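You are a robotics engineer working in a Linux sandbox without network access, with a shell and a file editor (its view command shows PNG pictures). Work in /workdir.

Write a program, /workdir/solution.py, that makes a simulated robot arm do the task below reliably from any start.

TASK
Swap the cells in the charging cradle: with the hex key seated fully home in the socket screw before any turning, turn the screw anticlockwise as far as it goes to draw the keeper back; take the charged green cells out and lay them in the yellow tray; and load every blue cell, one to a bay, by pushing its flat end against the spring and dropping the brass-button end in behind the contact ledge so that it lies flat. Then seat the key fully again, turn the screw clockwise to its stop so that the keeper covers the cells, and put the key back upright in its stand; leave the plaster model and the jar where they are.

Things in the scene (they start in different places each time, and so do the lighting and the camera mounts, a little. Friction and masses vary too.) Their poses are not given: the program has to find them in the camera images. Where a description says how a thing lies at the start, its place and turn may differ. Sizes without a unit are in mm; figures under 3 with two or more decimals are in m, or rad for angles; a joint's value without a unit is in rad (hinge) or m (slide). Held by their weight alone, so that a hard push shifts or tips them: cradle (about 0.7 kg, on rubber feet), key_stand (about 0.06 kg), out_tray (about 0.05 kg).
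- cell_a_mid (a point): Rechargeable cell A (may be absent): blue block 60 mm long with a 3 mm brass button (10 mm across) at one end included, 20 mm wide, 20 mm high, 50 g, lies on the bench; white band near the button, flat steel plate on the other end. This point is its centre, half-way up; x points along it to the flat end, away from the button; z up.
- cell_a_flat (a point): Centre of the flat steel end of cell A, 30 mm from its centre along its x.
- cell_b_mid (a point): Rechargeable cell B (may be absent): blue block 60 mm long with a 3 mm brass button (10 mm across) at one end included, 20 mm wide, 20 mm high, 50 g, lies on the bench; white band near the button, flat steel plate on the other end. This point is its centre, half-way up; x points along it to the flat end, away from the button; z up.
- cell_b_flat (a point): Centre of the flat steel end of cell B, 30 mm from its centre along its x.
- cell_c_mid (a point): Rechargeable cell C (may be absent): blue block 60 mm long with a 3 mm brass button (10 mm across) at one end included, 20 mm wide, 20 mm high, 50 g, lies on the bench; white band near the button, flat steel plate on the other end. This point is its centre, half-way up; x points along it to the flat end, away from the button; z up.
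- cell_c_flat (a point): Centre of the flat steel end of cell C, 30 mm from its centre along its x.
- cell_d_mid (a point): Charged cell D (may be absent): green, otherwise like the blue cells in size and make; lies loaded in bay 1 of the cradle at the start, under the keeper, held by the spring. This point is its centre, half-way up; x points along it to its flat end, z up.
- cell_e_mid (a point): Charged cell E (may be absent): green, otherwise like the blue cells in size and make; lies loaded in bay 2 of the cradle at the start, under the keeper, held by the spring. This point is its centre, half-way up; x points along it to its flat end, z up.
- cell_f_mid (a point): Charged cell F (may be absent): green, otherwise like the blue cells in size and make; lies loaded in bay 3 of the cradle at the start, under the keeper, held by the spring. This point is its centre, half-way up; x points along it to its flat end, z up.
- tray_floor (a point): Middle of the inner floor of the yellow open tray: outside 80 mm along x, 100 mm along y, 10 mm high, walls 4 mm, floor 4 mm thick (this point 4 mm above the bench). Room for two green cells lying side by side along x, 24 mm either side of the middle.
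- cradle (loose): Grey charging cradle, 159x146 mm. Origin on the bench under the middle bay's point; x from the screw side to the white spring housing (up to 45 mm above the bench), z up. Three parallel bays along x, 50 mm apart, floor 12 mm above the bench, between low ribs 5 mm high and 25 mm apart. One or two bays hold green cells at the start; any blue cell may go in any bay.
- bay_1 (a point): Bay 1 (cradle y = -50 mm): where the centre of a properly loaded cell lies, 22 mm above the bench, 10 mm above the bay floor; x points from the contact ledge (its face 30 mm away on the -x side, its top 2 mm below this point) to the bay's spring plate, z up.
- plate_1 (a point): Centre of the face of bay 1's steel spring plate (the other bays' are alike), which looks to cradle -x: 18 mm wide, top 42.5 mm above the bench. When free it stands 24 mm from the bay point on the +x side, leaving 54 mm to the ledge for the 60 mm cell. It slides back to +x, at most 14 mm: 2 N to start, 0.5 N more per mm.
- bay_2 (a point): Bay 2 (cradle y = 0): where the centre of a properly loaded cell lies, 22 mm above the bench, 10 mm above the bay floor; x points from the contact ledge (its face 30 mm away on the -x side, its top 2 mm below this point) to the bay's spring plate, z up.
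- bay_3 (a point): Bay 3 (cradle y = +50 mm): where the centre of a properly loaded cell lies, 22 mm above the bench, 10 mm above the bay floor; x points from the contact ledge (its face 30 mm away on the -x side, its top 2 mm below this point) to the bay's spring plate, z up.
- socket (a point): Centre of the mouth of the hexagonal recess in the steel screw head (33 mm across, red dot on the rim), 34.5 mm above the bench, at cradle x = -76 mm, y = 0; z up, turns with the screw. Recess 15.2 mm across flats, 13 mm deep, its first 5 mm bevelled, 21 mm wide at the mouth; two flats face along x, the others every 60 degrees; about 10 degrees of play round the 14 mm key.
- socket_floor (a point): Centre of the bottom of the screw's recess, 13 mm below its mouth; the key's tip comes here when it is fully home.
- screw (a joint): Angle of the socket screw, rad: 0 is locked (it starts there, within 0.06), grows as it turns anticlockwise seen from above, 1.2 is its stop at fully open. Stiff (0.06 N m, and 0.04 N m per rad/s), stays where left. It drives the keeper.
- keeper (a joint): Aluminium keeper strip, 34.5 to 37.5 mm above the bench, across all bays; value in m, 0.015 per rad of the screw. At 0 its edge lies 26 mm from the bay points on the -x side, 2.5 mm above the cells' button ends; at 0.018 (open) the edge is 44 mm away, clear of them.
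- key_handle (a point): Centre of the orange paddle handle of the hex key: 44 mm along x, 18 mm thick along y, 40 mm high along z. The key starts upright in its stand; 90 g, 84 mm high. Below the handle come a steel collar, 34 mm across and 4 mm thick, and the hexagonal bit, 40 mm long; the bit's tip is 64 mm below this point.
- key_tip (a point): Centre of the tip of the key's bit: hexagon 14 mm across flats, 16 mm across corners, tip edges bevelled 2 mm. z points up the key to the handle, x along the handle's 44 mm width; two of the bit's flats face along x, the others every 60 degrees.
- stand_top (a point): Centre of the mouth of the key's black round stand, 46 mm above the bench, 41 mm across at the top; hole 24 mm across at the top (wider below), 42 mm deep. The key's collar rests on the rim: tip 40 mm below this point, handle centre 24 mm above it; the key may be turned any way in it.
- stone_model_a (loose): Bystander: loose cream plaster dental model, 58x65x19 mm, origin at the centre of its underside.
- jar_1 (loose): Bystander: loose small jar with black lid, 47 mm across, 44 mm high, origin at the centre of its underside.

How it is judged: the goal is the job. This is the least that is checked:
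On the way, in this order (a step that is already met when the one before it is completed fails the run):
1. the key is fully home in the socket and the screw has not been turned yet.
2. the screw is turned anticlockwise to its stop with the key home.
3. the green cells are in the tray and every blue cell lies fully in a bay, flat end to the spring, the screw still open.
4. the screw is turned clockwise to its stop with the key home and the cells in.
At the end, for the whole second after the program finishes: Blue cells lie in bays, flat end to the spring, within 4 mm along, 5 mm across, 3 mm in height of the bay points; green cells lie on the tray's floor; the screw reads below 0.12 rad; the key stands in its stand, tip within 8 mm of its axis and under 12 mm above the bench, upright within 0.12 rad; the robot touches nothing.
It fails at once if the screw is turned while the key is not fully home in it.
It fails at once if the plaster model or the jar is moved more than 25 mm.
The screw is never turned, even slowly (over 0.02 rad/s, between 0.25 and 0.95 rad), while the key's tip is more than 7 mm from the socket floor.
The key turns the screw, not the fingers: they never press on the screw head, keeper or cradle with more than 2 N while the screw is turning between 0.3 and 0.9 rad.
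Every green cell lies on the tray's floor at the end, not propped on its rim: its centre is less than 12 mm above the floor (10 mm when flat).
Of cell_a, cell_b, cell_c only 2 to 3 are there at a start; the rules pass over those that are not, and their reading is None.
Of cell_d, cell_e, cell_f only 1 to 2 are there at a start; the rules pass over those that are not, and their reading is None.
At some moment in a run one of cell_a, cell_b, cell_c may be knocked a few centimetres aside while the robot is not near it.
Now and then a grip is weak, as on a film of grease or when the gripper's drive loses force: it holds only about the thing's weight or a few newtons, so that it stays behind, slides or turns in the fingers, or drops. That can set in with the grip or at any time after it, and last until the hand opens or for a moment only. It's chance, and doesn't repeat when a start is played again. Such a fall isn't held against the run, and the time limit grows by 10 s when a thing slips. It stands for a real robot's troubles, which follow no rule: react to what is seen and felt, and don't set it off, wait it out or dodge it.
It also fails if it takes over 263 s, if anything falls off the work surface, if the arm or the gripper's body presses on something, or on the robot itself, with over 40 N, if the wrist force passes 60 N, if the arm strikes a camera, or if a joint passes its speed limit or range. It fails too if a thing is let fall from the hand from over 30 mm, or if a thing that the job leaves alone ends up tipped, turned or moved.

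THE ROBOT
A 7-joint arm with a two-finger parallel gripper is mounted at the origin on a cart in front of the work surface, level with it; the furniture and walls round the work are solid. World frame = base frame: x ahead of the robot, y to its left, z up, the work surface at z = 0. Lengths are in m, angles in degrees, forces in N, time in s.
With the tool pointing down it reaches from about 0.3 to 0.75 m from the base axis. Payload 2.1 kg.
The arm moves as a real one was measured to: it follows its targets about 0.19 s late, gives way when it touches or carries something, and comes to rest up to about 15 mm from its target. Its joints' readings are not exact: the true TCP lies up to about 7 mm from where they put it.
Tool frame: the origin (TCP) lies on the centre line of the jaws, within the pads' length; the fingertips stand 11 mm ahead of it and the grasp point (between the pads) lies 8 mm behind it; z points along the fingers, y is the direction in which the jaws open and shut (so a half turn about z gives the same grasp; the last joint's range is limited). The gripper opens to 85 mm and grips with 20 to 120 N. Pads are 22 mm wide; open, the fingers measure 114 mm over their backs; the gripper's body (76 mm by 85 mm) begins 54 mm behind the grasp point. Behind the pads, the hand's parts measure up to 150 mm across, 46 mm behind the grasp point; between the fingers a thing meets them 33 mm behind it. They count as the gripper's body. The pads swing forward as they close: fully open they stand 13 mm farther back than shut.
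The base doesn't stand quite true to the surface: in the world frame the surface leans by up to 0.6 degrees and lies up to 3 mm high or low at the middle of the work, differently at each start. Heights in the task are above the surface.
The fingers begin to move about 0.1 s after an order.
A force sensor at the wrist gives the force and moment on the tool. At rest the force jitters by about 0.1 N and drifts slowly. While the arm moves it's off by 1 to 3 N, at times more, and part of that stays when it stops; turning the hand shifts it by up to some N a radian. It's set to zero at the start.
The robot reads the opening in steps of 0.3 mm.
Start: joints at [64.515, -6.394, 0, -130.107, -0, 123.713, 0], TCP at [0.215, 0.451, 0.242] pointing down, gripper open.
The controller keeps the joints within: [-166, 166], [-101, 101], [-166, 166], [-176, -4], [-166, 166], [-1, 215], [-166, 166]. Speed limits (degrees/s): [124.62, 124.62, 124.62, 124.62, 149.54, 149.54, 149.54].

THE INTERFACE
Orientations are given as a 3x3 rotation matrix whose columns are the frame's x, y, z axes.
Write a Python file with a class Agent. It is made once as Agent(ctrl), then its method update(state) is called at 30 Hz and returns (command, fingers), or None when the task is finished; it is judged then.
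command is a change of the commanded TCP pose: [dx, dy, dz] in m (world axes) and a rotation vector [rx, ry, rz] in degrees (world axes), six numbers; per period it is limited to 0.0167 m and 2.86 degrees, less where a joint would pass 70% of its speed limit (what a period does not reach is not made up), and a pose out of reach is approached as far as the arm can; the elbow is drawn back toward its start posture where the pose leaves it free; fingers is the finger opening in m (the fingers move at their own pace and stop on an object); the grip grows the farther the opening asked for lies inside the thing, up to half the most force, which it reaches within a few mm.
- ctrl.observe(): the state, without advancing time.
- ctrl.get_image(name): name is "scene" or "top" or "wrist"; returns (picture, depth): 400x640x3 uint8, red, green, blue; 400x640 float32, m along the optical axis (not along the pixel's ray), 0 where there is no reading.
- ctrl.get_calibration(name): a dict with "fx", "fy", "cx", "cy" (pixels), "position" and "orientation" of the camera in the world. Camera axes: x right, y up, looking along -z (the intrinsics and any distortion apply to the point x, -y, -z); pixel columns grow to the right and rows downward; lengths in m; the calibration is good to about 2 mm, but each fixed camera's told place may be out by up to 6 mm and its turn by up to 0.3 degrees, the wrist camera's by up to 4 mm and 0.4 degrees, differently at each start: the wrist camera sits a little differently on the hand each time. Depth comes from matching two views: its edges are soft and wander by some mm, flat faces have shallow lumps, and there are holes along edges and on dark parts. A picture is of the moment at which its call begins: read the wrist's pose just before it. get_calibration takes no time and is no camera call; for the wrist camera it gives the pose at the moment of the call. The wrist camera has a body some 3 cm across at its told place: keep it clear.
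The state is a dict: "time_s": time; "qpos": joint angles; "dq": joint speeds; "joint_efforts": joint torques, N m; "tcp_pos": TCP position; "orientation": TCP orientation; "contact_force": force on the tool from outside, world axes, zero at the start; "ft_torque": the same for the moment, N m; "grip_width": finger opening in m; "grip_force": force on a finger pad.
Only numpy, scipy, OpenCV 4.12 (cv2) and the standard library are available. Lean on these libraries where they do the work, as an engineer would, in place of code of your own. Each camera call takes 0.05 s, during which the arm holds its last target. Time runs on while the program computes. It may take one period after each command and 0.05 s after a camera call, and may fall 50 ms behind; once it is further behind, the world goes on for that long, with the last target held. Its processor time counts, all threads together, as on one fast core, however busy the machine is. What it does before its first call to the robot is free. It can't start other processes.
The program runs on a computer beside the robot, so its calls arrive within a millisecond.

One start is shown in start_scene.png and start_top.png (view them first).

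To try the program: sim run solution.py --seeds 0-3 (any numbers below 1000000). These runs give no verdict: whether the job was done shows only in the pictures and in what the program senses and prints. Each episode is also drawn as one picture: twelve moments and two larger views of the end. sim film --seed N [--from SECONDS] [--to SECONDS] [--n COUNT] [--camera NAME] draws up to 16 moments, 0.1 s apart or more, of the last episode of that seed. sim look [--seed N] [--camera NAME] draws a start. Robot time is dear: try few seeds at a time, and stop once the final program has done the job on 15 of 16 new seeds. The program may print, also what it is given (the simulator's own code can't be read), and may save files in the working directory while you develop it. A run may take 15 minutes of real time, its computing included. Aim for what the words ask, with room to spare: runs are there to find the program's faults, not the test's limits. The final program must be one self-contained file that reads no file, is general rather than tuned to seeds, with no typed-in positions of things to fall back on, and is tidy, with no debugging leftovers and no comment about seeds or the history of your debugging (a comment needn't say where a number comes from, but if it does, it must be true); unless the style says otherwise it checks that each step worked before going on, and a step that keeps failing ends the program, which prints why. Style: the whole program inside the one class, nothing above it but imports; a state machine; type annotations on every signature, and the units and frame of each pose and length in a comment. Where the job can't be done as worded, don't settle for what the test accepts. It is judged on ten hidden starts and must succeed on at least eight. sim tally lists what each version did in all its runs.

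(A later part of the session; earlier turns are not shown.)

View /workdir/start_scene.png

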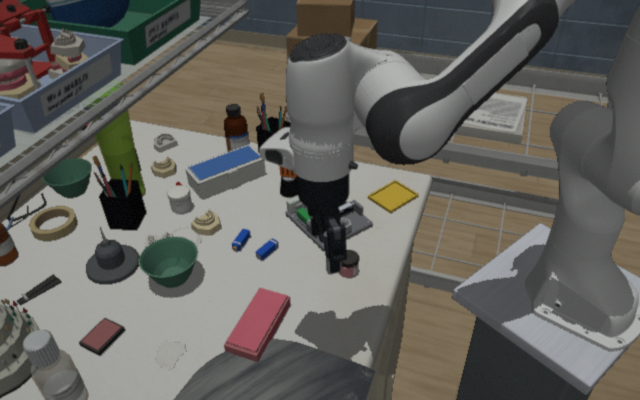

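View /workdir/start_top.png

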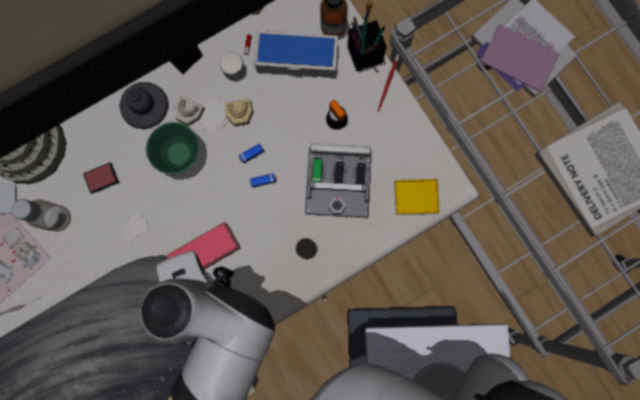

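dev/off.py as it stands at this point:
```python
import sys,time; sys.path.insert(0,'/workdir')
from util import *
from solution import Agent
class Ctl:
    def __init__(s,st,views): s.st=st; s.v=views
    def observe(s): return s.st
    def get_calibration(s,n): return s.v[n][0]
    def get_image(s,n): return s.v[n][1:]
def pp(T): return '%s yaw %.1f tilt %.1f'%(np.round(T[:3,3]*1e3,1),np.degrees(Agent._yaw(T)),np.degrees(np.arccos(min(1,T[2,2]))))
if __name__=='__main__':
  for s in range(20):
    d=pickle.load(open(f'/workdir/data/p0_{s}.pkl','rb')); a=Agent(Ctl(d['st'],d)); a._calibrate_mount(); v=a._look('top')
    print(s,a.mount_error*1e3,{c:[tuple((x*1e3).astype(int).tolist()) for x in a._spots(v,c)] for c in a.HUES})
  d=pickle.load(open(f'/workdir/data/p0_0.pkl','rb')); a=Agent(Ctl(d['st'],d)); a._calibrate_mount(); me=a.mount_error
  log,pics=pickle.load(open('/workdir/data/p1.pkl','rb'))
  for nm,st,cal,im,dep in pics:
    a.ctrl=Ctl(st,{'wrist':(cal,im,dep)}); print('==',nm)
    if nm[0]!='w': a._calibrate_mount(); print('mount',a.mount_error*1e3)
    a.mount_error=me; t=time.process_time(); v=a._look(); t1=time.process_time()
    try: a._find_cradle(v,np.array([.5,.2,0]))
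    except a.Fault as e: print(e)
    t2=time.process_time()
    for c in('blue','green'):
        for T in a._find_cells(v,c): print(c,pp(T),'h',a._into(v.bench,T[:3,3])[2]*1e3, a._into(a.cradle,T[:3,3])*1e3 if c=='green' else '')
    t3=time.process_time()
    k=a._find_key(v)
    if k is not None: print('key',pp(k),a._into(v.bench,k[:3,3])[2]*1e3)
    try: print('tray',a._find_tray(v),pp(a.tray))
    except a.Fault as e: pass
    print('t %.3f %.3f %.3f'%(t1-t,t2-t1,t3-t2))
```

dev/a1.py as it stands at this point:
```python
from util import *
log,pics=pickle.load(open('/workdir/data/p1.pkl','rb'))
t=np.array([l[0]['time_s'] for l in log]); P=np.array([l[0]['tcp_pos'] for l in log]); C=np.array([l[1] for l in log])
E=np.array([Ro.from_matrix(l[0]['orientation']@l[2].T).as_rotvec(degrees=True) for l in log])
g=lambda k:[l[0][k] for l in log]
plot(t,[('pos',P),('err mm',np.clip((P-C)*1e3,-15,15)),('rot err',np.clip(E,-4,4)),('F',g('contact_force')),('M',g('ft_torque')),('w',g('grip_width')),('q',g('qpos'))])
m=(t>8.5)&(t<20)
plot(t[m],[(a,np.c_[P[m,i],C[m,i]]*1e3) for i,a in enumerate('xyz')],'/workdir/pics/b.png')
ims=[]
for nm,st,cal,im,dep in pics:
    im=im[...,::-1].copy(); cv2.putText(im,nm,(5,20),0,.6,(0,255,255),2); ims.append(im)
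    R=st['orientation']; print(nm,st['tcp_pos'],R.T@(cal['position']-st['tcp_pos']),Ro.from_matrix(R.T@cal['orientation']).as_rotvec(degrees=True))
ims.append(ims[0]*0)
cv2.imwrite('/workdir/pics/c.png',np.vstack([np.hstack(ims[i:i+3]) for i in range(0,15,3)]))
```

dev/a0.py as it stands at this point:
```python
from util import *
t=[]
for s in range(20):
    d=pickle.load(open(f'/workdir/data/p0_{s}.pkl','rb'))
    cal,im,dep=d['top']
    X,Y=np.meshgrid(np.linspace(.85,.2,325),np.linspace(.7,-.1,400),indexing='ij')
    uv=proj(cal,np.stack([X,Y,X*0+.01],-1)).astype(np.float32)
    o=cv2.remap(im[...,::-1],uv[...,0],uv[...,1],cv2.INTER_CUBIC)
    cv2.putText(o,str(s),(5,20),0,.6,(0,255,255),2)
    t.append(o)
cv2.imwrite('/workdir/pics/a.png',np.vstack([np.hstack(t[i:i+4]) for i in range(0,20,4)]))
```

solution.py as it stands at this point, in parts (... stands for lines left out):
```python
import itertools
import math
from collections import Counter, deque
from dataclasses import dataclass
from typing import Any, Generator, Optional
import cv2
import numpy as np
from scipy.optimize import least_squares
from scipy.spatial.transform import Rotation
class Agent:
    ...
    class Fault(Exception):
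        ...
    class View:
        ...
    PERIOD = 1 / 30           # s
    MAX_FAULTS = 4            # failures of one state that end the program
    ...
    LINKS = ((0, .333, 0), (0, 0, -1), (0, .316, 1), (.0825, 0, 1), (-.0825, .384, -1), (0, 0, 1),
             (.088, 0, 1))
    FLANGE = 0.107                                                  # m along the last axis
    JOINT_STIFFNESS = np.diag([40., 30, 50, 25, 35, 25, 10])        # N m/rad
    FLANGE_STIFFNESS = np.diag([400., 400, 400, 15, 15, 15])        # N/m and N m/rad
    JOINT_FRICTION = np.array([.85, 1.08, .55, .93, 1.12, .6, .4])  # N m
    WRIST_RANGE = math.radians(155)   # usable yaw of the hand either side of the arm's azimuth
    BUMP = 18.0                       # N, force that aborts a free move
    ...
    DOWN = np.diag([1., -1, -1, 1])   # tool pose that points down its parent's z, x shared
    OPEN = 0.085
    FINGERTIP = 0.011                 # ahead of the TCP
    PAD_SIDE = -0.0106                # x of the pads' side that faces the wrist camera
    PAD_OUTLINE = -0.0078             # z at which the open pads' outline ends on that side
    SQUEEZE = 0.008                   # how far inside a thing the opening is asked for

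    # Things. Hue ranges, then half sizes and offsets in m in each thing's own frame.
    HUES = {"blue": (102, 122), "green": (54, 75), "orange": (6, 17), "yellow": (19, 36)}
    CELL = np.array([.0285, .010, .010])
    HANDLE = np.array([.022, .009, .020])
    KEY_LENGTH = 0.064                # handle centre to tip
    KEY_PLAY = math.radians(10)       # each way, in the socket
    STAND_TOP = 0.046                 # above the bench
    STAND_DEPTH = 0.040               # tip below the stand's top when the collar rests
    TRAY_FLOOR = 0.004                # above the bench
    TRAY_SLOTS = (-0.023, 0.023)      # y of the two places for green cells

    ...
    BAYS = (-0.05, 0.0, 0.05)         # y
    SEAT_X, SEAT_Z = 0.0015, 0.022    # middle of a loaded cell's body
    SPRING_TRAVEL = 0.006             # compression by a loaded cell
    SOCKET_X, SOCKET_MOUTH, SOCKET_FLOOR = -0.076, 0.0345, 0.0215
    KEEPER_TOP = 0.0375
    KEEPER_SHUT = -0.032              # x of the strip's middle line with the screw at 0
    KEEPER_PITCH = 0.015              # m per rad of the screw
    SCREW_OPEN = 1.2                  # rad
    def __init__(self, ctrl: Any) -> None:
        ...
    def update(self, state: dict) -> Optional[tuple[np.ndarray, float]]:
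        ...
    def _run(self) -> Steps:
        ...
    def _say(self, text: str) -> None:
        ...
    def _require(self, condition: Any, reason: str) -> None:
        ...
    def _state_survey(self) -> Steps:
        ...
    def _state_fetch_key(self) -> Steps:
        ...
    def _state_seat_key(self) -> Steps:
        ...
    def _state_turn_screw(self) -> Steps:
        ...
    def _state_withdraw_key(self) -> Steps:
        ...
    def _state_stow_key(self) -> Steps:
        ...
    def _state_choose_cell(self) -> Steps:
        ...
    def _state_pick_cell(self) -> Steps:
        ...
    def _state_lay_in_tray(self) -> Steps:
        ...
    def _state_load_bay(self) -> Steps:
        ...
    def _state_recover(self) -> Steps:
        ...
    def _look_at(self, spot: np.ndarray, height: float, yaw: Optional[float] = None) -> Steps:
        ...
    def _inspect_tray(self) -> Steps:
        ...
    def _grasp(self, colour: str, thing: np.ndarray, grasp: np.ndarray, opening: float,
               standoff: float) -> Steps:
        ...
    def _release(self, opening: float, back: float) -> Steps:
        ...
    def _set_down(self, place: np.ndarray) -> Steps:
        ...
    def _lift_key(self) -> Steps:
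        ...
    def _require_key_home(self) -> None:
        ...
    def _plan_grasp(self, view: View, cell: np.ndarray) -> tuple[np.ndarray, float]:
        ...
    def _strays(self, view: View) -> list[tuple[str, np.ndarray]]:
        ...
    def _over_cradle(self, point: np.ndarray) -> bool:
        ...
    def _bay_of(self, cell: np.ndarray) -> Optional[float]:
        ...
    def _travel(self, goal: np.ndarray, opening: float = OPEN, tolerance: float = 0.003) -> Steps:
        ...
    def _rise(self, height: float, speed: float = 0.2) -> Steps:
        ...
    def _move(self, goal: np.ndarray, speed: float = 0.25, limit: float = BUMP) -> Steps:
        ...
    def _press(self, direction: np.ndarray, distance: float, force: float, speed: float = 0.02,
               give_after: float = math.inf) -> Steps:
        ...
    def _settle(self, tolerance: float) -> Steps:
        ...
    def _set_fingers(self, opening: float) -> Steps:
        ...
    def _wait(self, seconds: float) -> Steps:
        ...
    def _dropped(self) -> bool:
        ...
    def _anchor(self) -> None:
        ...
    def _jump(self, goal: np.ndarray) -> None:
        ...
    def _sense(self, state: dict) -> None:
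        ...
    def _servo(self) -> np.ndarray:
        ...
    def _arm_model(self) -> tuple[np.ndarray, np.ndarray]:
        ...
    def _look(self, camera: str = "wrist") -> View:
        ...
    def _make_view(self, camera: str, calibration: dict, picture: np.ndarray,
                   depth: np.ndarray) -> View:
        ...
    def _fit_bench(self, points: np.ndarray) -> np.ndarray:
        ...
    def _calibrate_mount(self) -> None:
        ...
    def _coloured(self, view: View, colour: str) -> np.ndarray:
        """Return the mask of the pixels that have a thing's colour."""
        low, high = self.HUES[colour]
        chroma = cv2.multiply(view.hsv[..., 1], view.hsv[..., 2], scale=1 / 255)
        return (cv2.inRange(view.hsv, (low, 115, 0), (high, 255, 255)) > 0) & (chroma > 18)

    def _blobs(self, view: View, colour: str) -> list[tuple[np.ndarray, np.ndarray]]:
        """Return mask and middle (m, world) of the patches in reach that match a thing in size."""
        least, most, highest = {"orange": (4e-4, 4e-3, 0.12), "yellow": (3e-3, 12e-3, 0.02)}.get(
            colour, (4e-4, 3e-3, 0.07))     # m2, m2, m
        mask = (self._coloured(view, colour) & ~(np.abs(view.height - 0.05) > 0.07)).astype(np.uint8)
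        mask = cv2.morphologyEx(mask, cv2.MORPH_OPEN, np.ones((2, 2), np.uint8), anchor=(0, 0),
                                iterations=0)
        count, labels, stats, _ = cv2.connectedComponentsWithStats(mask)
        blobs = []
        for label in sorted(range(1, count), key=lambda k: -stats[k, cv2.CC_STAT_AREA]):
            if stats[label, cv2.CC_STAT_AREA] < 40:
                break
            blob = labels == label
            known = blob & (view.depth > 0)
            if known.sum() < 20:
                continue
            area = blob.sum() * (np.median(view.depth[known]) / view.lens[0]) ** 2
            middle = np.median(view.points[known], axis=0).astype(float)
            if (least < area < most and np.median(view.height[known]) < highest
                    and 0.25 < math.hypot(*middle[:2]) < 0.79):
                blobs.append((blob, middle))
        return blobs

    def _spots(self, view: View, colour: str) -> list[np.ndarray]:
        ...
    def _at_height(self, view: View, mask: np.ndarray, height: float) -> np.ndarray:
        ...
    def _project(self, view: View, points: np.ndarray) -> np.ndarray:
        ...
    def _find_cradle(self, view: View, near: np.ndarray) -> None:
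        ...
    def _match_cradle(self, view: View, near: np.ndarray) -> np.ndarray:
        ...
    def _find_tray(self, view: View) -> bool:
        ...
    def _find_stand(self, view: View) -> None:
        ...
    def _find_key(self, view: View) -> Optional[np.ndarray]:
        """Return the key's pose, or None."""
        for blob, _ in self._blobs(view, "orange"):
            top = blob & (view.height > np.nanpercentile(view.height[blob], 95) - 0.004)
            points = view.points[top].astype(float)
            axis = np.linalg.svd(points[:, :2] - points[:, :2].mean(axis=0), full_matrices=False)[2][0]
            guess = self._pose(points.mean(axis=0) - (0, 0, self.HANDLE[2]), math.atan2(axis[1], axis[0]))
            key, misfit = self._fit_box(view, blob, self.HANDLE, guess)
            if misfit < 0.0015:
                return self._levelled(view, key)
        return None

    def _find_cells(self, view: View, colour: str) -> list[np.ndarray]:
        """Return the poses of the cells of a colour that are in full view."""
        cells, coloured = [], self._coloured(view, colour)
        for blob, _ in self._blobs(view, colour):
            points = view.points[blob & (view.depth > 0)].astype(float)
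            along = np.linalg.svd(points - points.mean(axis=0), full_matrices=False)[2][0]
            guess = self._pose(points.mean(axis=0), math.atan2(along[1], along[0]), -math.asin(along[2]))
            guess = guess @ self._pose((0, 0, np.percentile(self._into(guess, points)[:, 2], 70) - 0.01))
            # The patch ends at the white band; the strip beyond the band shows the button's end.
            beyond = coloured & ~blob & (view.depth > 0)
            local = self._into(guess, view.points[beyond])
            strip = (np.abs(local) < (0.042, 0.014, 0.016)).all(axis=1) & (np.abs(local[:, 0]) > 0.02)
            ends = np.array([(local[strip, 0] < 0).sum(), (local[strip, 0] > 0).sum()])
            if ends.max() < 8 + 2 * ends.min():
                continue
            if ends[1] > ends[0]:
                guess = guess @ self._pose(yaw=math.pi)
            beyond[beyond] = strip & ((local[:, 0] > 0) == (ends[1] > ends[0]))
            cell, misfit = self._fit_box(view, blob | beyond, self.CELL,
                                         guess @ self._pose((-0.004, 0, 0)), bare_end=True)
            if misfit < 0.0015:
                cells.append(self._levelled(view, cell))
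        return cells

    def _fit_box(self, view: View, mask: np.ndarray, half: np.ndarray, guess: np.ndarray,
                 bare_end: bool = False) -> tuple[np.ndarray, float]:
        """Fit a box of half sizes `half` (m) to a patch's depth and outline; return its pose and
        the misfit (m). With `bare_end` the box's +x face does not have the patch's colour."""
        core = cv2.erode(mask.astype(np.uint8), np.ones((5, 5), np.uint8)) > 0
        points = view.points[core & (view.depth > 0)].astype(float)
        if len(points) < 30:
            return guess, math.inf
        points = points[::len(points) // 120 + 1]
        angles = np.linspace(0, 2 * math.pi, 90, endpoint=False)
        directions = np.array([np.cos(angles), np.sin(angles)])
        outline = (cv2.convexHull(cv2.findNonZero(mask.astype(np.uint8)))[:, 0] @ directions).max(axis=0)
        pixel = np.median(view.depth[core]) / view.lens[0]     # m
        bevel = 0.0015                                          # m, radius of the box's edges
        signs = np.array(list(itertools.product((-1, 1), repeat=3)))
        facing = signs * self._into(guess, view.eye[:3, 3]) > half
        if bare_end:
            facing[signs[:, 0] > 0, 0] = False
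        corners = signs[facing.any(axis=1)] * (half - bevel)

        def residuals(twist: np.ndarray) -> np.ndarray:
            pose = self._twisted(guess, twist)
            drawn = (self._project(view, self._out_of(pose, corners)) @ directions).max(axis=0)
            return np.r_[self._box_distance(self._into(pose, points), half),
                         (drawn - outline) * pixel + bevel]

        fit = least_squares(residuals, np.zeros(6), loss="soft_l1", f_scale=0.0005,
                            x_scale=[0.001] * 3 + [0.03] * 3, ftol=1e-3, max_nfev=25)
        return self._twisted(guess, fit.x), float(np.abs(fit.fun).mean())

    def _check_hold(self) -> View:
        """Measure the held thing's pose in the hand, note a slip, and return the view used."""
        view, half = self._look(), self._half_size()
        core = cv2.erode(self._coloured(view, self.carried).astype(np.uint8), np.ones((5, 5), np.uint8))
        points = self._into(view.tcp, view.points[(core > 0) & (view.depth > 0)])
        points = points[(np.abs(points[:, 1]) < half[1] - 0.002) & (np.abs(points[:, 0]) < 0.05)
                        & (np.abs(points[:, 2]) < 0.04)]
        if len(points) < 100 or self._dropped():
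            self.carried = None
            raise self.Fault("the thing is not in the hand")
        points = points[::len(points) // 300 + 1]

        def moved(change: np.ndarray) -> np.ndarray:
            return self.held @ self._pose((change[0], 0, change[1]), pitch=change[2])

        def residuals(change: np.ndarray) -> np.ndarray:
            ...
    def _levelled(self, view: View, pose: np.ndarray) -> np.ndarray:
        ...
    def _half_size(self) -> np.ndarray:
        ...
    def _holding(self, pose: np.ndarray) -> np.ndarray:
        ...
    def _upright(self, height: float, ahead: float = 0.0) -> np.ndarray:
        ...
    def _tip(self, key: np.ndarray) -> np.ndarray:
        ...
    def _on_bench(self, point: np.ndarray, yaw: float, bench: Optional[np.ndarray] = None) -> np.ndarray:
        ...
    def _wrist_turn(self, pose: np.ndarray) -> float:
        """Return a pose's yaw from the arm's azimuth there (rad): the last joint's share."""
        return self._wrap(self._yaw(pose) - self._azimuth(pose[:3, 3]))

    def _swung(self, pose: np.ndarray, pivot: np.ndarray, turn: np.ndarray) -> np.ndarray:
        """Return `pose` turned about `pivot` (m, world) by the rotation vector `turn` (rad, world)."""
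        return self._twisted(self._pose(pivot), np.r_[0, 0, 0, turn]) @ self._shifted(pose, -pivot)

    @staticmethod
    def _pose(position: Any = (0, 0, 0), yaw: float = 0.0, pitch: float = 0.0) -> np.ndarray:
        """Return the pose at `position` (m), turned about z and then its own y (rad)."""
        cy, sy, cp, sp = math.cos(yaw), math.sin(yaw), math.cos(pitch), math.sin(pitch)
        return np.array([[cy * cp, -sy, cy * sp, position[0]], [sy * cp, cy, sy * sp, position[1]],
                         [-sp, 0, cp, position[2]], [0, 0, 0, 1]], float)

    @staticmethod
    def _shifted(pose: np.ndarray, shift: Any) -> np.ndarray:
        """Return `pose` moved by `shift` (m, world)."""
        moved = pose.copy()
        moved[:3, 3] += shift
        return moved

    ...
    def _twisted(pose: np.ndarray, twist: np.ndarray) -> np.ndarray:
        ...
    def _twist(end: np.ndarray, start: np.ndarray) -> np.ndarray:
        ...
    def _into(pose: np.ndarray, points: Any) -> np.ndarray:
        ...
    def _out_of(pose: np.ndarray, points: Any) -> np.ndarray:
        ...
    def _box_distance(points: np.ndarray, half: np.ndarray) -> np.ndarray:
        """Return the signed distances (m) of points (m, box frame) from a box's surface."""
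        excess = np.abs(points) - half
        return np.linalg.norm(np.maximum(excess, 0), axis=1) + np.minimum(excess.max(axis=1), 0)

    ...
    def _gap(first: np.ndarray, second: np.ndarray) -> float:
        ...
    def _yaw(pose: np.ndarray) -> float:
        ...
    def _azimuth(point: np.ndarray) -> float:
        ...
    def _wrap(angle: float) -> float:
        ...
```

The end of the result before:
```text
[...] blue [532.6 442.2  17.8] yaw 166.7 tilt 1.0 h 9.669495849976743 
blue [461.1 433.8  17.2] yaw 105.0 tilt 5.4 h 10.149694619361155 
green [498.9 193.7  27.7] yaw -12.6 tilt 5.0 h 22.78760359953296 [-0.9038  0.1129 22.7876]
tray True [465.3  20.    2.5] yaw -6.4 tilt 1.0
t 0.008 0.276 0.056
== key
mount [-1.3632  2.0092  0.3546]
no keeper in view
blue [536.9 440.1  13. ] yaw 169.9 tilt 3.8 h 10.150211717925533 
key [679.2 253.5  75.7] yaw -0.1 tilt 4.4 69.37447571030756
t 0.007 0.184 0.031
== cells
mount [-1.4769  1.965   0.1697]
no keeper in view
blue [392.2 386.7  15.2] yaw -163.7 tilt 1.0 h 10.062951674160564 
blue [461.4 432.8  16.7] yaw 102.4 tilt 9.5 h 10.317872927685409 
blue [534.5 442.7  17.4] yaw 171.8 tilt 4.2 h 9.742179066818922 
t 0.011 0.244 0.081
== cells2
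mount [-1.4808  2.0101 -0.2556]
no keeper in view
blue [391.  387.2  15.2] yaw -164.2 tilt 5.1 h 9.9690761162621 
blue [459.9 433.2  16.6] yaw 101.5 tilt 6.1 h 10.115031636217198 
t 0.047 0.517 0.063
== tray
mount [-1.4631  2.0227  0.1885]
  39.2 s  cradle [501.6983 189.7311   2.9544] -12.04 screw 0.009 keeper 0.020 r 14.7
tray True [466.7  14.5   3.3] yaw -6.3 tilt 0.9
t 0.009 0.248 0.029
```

```bash
cd /workdir/dev; cat > a6.py <<'E'
from off import *
import itertools
from scipy.optimize import least_squares
d=pickle.load(open(f'/workdir/data/p0_0.pkl','rb')); a=Agent(Ctl(d['st'],d)); a._calibrate_mount(); me=a.mount_error
log,pics=pickle.load(open('/workdir/data/p1.pkl','rb'))
orig=a._fit_box; tiles=[]
def fb(view,mask,half,guess,bare_end=False):
    T,m=orig(view,mask,half,guess,bare_end)
    loc=a._into(T,view.points[mask&(view.depth>0)])
    c=a._project(view,T[None,:3,3])[0].astype(int); M=np.float32([[5,0,200-5*c[0]],[0,5,200-5*c[1]]])
    im=cv2.warpAffine(cv2.cvtColor(view.hsv,cv2.COLOR_HSV2BGR),M,(400,400)); mk=cv2.warpAffine(mask.astype(np.uint8),M,(400,400),flags=0)
    cv2.drawContours(im,cv2.findContours(mk,1,1)[0],-1,(0,255,255))
    S=np.array(list(itertools.product((-1,1),repeat=3))); U=(a._project(view,a._out_of(T,S*half))*5+M[:,2]).astype(int)
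    for i in range(8):
        for j in range(i):
            if (S[i]!=S[j]).sum()==1: cv2.line(im,tuple(U[i].tolist()),tuple(U[j].tolist()),(0,0,255))
    sc=np.zeros((400,200,3),np.uint8); L=a._levelled(view,T); L=view.bench@a._pose(yaw=a._yaw(T)); L[:3,3]=T[:3,3]
    core=cv2.erode(mask.astype(np.uint8),np.ones((5,5),np.uint8))>0
    for p in a._into(L,view.points[core&(view.depth>0)]): sc[int(np.clip(200-p[2]*7000,0,399)),int(np.clip(100+p[1]*7000,0,199))]=255
    h=(half*7000).astype(int); cv2.rectangle(sc,(100-h[1],200-h[2]),(100+h[1],200+h[2]),(0,0,255))
    cv2.putText(im,'%.2f'%(m*1e3),(5,20),0,.6,(255,255,255)); tiles.append(np.hstack([im,sc])); return T,m
a._fit_box=fb
for nm,st,cal,im,dep in pics:
    if nm in('hi','cells','cells2','key'):
        a.ctrl=Ctl(st,{'wrist':(cal,im,dep)}); v=a._look(); a._find_cells(v,'blue'); a._find_key(v)
tiles+= [tiles[0]*0]*3
cv2.imwrite('/workdir/pics/a.png',np.vstack([np.hstack(tiles[i:i+3]) for i in range(0,len(tiles)-3,3)]))
E
python3 a6.py
```

View /workdir/pics/a.png

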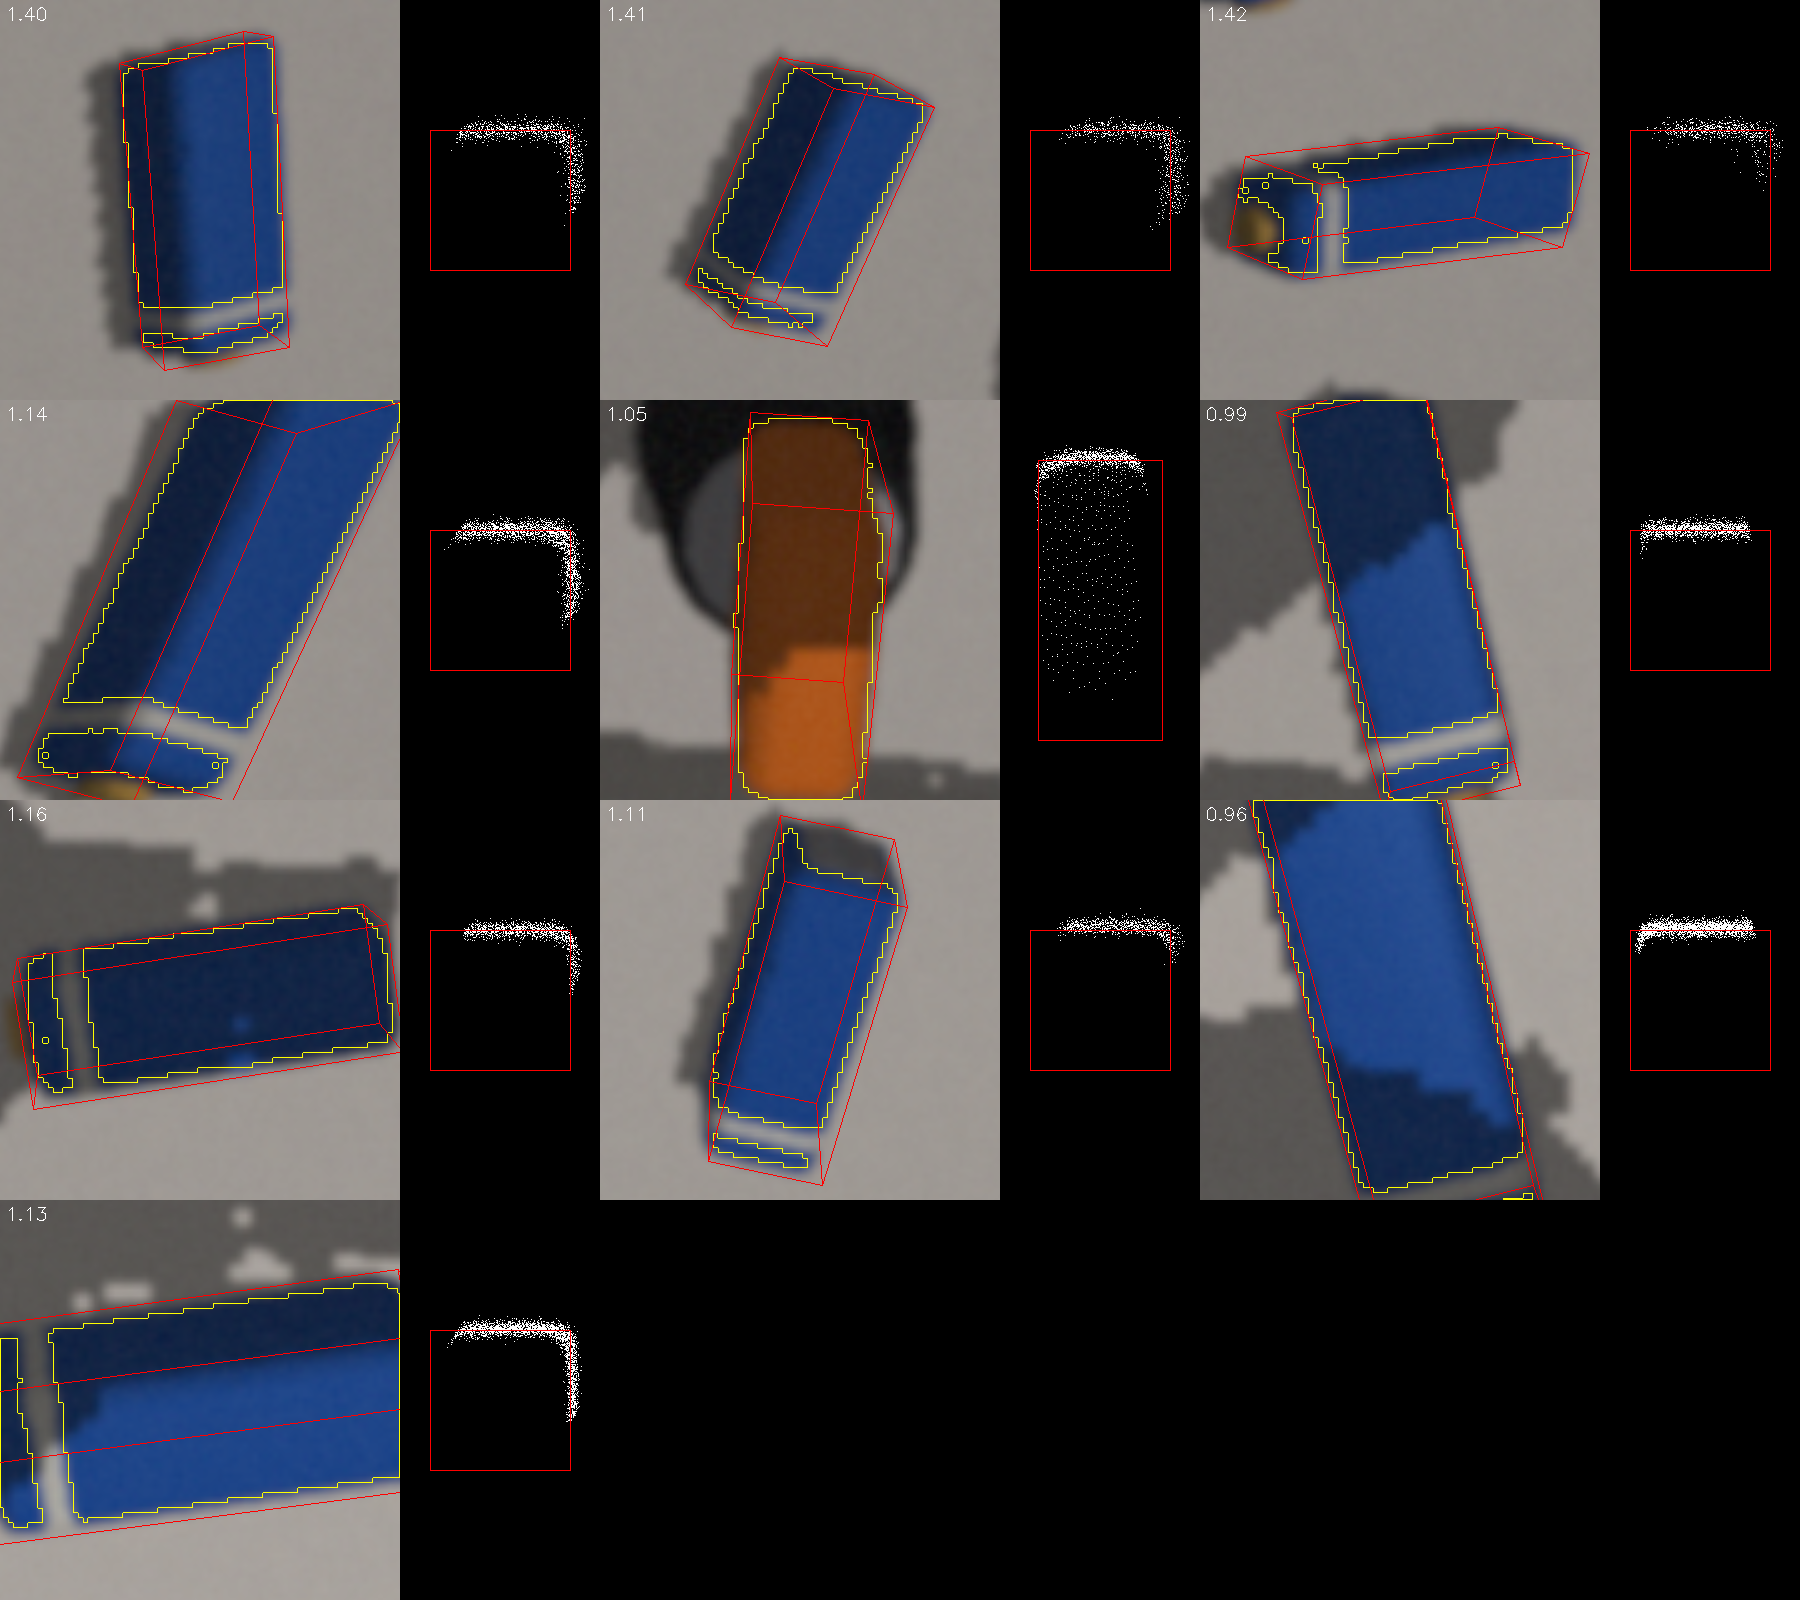

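```bash
cd /workdir; cat > dev/ed.py <<'E'
import re
P='/workdir/solution.py'
def rep(a,b,n=1):
    s=open(P).read(); assert s.count(a)>=1,('missing',a); assert n==0 or s.count(a)==n,('count',s.count(a),a); open(P,'w').write(s.replace(a,b))
def fn(name,new):
    s=open(P).read(); m=re.search(r'^    def %s\(.*?(?=^    (def |@|# ---)|\Z)'%name,s,re.S|re.M); assert m,name
    open(P,'w').write(s[:m.start()]+(new.strip('\n')+'\n\n' if new else '')+s[m.end():])
E
cat > dev/e1.py <<'E'
from ed import *
fn('_fit_box','''
    def _fit_box(self, view: View, mask: np.ndarray, half: np.ndarray, guess: np.ndarray,
                 bare_end: bool = False) -> tuple[np.ndarray, float]:
        """Fit a box of half sizes `half` (m) to a patch's depth and outline; return its pose, level
        unless clearly tilted, and the misfit (m). A `bare_end` at +x lacks the patch's colour."""
        core = cv2.erode(mask.astype(np.uint8), np.ones((3, 3), np.uint8)) > 0
        points = view.points[core & (view.depth > 0)].astype(float)
        if len(points) < 30:
            return guess, math.inf
        points = points[::len(points) // 250 + 1]
        angles = np.linspace(0, 2 * math.pi, 90, endpoint=False)
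        directions = np.array([np.cos(angles), np.sin(angles)])
        outline = (cv2.convexHull(cv2.findNonZero(mask.astype(np.uint8)))[:, 0] @ directions).max(axis=0)
        pixel = np.median(view.depth[core]) / view.lens[0]     # m
        signs = np.array(list(itertools.product((-1, 1), repeat=3)))
        facing = signs * self._into(guess, view.eye[:3, 3]) > half
        if bare_end:
            facing[signs[:, 0] > 0, 0] = False
        corners = signs[facing.any(axis=1)] * (half - self.BEVEL)

        def residuals(pose: np.ndarray) -> np.ndarray:
            drawn = (self._project(view, self._out_of(pose, corners)) @ directions).max(axis=0)
            rim = (drawn - outline) * pixel + self.BEVEL
            inset = np.clip(rim.mean(), 0, 2.5 * pixel)        # blur hides the patch's very edge
            return np.r_[self._box_distance(self._into(pose, points), half), rim - inset]

        def flat(values: np.ndarray) -> np.ndarray:
            return view.bench @ self._pose(values[:3], values[3])

        options = dict(loss="soft_l1", f_scale=0.0007, ftol=1e-3, max_nfev=25)
        free = least_squares(lambda twist: residuals(self._twisted(guess, twist)), np.zeros(6),
                             x_scale=[0.001] * 3 + [0.03] * 3, **options)
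        pose = self._twisted(guess, free.x)
        level = least_squares(lambda values: residuals(flat(values)),
                              np.r_[self._into(view.bench, pose[:3, 3]), self._yaw(pose)],
                              x_scale=[0.001] * 3 + [0.03], **options)
        self.dbg = level.cost / free.cost, np.degrees(np.arccos(pose[:3, 2] @ view.bench[:3, 2]))
        if level.cost < 1.5 * free.cost:
            return flat(level.x), float(np.abs(level.fun).mean())
        return pose, float(np.abs(free.fun).mean())
''')
fn('_levelled','')
rep('self._levelled(view, key)','key'); rep('self._levelled(view, cell)','cell')
rep('''    KEY_LENGTH =''','''    BEVEL = 0.0025                    # radius of the cells' and the handle's edges
    KEY_LENGTH =''')
rep('''    @staticmethod
    def _box_distance(points: np.ndarray, half: np.ndarray) -> np.ndarray:''','''    @classmethod
    def _box_distance(cls, points: np.ndarray, half: np.ndarray) -> np.ndarray:''')
rep('''        excess = np.abs(points) - half
        return np.linalg.norm(np.maximum(excess, 0), axis=1) + np.minimum(excess.max(axis=1), 0)''','''        excess = np.abs(points) - half + cls.BEVEL
        outside = np.linalg.norm(np.maximum(excess, 0), axis=1)
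        return outside + np.minimum(excess.max(axis=1), 0) - cls.BEVEL''')
rep('''        mask = cv2.morphologyEx(mask, cv2.MORPH_OPEN, np.ones((2, 2), np.uint8), anchor=(0, 0),
                                iterations=0)
''','')
rep('''            if (least < area < most and np.median(view.height[known]) < highest
                    and 0.25 < math.hypot(*middle[:2]) < 0.79):''','''            low, high = self.HUES[colour]
            if (least < area < most and np.median(view.height[known]) < highest
                    and low + 1 < np.median(view.hsv[blob, 0]) < high - 3
                    and 0.25 < math.hypot(*middle[:2]) < 0.79):''')
rep('"orange": (6, 17), "yellow": (19, 36)','"orange": (5, 19), "yellow": (18, 38)')
E
cd dev; python3 e1.py; sed -i 's/L=a._levelled(view,T); //; s/tiles.append/print(a.dbg,m*1e3,pp(T)); tiles.append/' a6.py; python3 a6.py; python3 off.py | head -20 | cut -c 1-220
```

View /workdir/pics/a.png

```text
(np.float64(1.006854436830714), np.float64(0.4933366986637452)) 0.5512307515874139 [395.  383.9  13.2] yaw -163.6 tilt 0.9
(np.float64(1.0097840909274023), np.float64(1.0160984855108164)) 0.6266385930333987 [536.7 438.5  15.4] yaw 168.8 tilt 0.9
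(np.float64(1.0462382671060388), np.float64(2.1344964400971485)) 0.6306671650486272 [464.4 431.   14. ] yaw 101.7 tilt 0.9
(np.float64(1.050128823156468), np.float64(2.6812404690325775)) 0.5781816634054363 [535.8 440.4  12.9] yaw 168.6 tilt 1.1
(np.float64(1.0063632097134825), np.float64(0.6383437520857457)) 0.5904030179485615 [679.2 253.4  75.7] yaw 0.2 tilt 1.1
(np.float64(1.0029885128212928), np.float64(0.5586374813608982)) 0.5162928057021078 [391.6 386.6  15.3] yaw -164.1 tilt 1.0
(np.float64(1.014088122771742), np.float64(0.5624192352074664)) 0.4175929619417961 [460.6 433.1  16.5] yaw 102.1 tilt 1.0
(np.float64(1.0088601614170953), np.float64(0.571552368564777)) 0.39640493529464566 [533.7 441.9  17.9] yaw 169.1 tilt 1.0
(np.float64(1.0088127325839538), np.float64(0.3320409874930525)) 0.46004361310262043 [390.6 386.9  15.4] yaw -163.1 tilt 1.0
(np.float64(1.0008513261390282), np.float64(0.3162627385077141)) 0.43128713421483256 [459.7 433.6  16.7] yaw 101.9 tilt 1.0
0 [-1.4383  2.0244  1.508 ] {'blue': [(524, 442, 23), (382, 383, 26), (455, 437, 24)], 'green': [(503, 191, 34)], 'orange': [(671, 255, 80)], 'yellow': [(462, 18, 8)]}
1 [-1.0241 -2.0769  0.0761] {'blue': [(603, 359, 2), (452, 477, 8)], 'green': [(515, 268, 19)], 'orange': [(663, 254, 63)], 'yellow': [(432, 50, -6)]}
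2 [-2.5476  1.0534 -1.6566] {'blue': [(459, 360, 21), (570, 357, 22), (505, 443, 23)], 'green': [(501, 181, 36)], 'orange': [(622, 186, 75)], 'yellow': [(449, 10, 7)]}
3 [0.9489 0.6408 1.2859] {'blue': [(436, 408, 15), (368, 334, 15)], 'green': [(563, 195, 34), (559, 294, 28)], 'orange': [(666, 149, 73)], 'yellow': [(557, 52, 6)]}
4 [ 1.0381  0.6316 -3.9258] {'blue': [(488, 407, 3), (527, 352, 8), (396, 350, 2)], 'green': [(498, 246, 17)], 'orange': [(613, 262, 64)], 'yellow': [(433, 44, -7)]}
5 [ 2.953   1.4729 -2.3098] {'blue': [(565, 333, 9), (403, 379, 8), (483, 335, 9)], 'green': [(486, 182, 18)], 'orange': [(618, 183, 65)], 'yellow': [(440, 23, -4)]}
6 [0.5476 1.8721 1.4557] {'blue': [(637, 300, 19), (346, 361, 20), (527, 307, 19)], 'green': [(481, 187, 32), (484, 237, 34)], 'orange': [(672, 234, 82)], 'yellow': [(436, 17, 8)]}
7 [ 0.5541 -0.5774  0.6101] {'blue': [(498, 449, 15), (423, 375, 18)], 'green': [(525, 186, 32), (531, 236, 32)], 'orange': [(644, 167, 80)], 'yellow': [(454, 34, 3)]}
8 [-0.4556 -0.8055  0.1589] {'blue': [(595, 344, 18), (435, 361, 16)], 'green': [(517, 213, 34)], 'orange': [(627, 205, 85)], 'yellow': [(443, 0, 9)]}
9 [ 0.3631  2.1744 -0.1805] {'blue': [(393, 379, 17), (501, 316, 17), (592, 379, 15)], 'green': [(504, 229, 32)], 'orange': [(660, 179, 79)], 'yellow': [(440, 17, 6)]}
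10 [-1.9806 -1.6961 -2.4248] {'blue': [(384, 362, 19), (474, 354, 13), (519, 461, 15)], 'green': [(486, 158, 26)], 'orange': [(556, 85, 69)], 'yellow': [(438, 20, 0)]}
11 [-2.6037  1.7242 -1.2962] {'blue': [(373, 413, 9), (584, 380, 9), (528, 456, 10)], 'green': [(540, 273, 22)], 'orange': [(665, 214, 68)], 'yellow': [(433, 29, 0)]}
12 [2.0639 0.2305 2.351 ] {'blue': [(585, 314, 22), (525, 399, 19), (370, 378, 22)], 'green': [(528, 109, 38)], 'orange': [(648, 266, 79)], 'yellow': [(453, 11, 11)]}
13 [0.7737 2.3402 1.8343] {'blue': [(560, 368, 17), (506, 464, 15), (341, 361, 19)], 'green': [(529, 170, 31), (535, 219, 27)], 'orange': [(685, 168, 75)], 'yellow': [(441, 4, 1)]}
14 [-1.2303  1.6502  0.5788] {'blue': [(508, 497, 19), (544, 348, 22), (378, 374, 19)], 'green': [(506, 261, 35)], 'orange': [(611, 74, 81)], 'yellow': [(449, 5, 10)]}
15 [ 1.2209 -2.8818  1.756 ] {'blue': [(405, 405, 6), (557, 343, 5), (512, 465, 6)], 'green': [(506, 108, 15)], 'orange': [(637, 161, 66)], 'yellow': [(465, -14, -13)]}
16 [-1.1143 -0.1778  2.0415] {'blue': [(512, 334, 16), (587, 341, 19), (452, 454, 18)], 'green': [(527, 132, 32)], 'orange': [(657, 161, 79)], 'yellow': [(428, 27, 8)]}
17 [ 2.8175 -0.273   0.6045] {'blue': [(497, 468, 20), (560, 413, 15)], 'green': [(529, 183, 29)], 'orange': [(636, 124, 77)], 'yellow': [(454, 20, 6)]}
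18 [-2.2543  1.2998  0.5705] {'blue': [(323, 384, 6), (529, 396, 12)], 'green': [(483, 173, 25)], 'orange': [(674, 208, 74)], 'yellow': [(482, 60, -2)]}
19 [-0.8546 -1.4827 -0.9512] {'blue': [(544, 390, 15), (465, 451, 17)], 'green': [(494, 196, 26), (501, 245, 28)], 'orange': [(631, 245, 71)], 'yellow': [(465, 59, 1)]}
```

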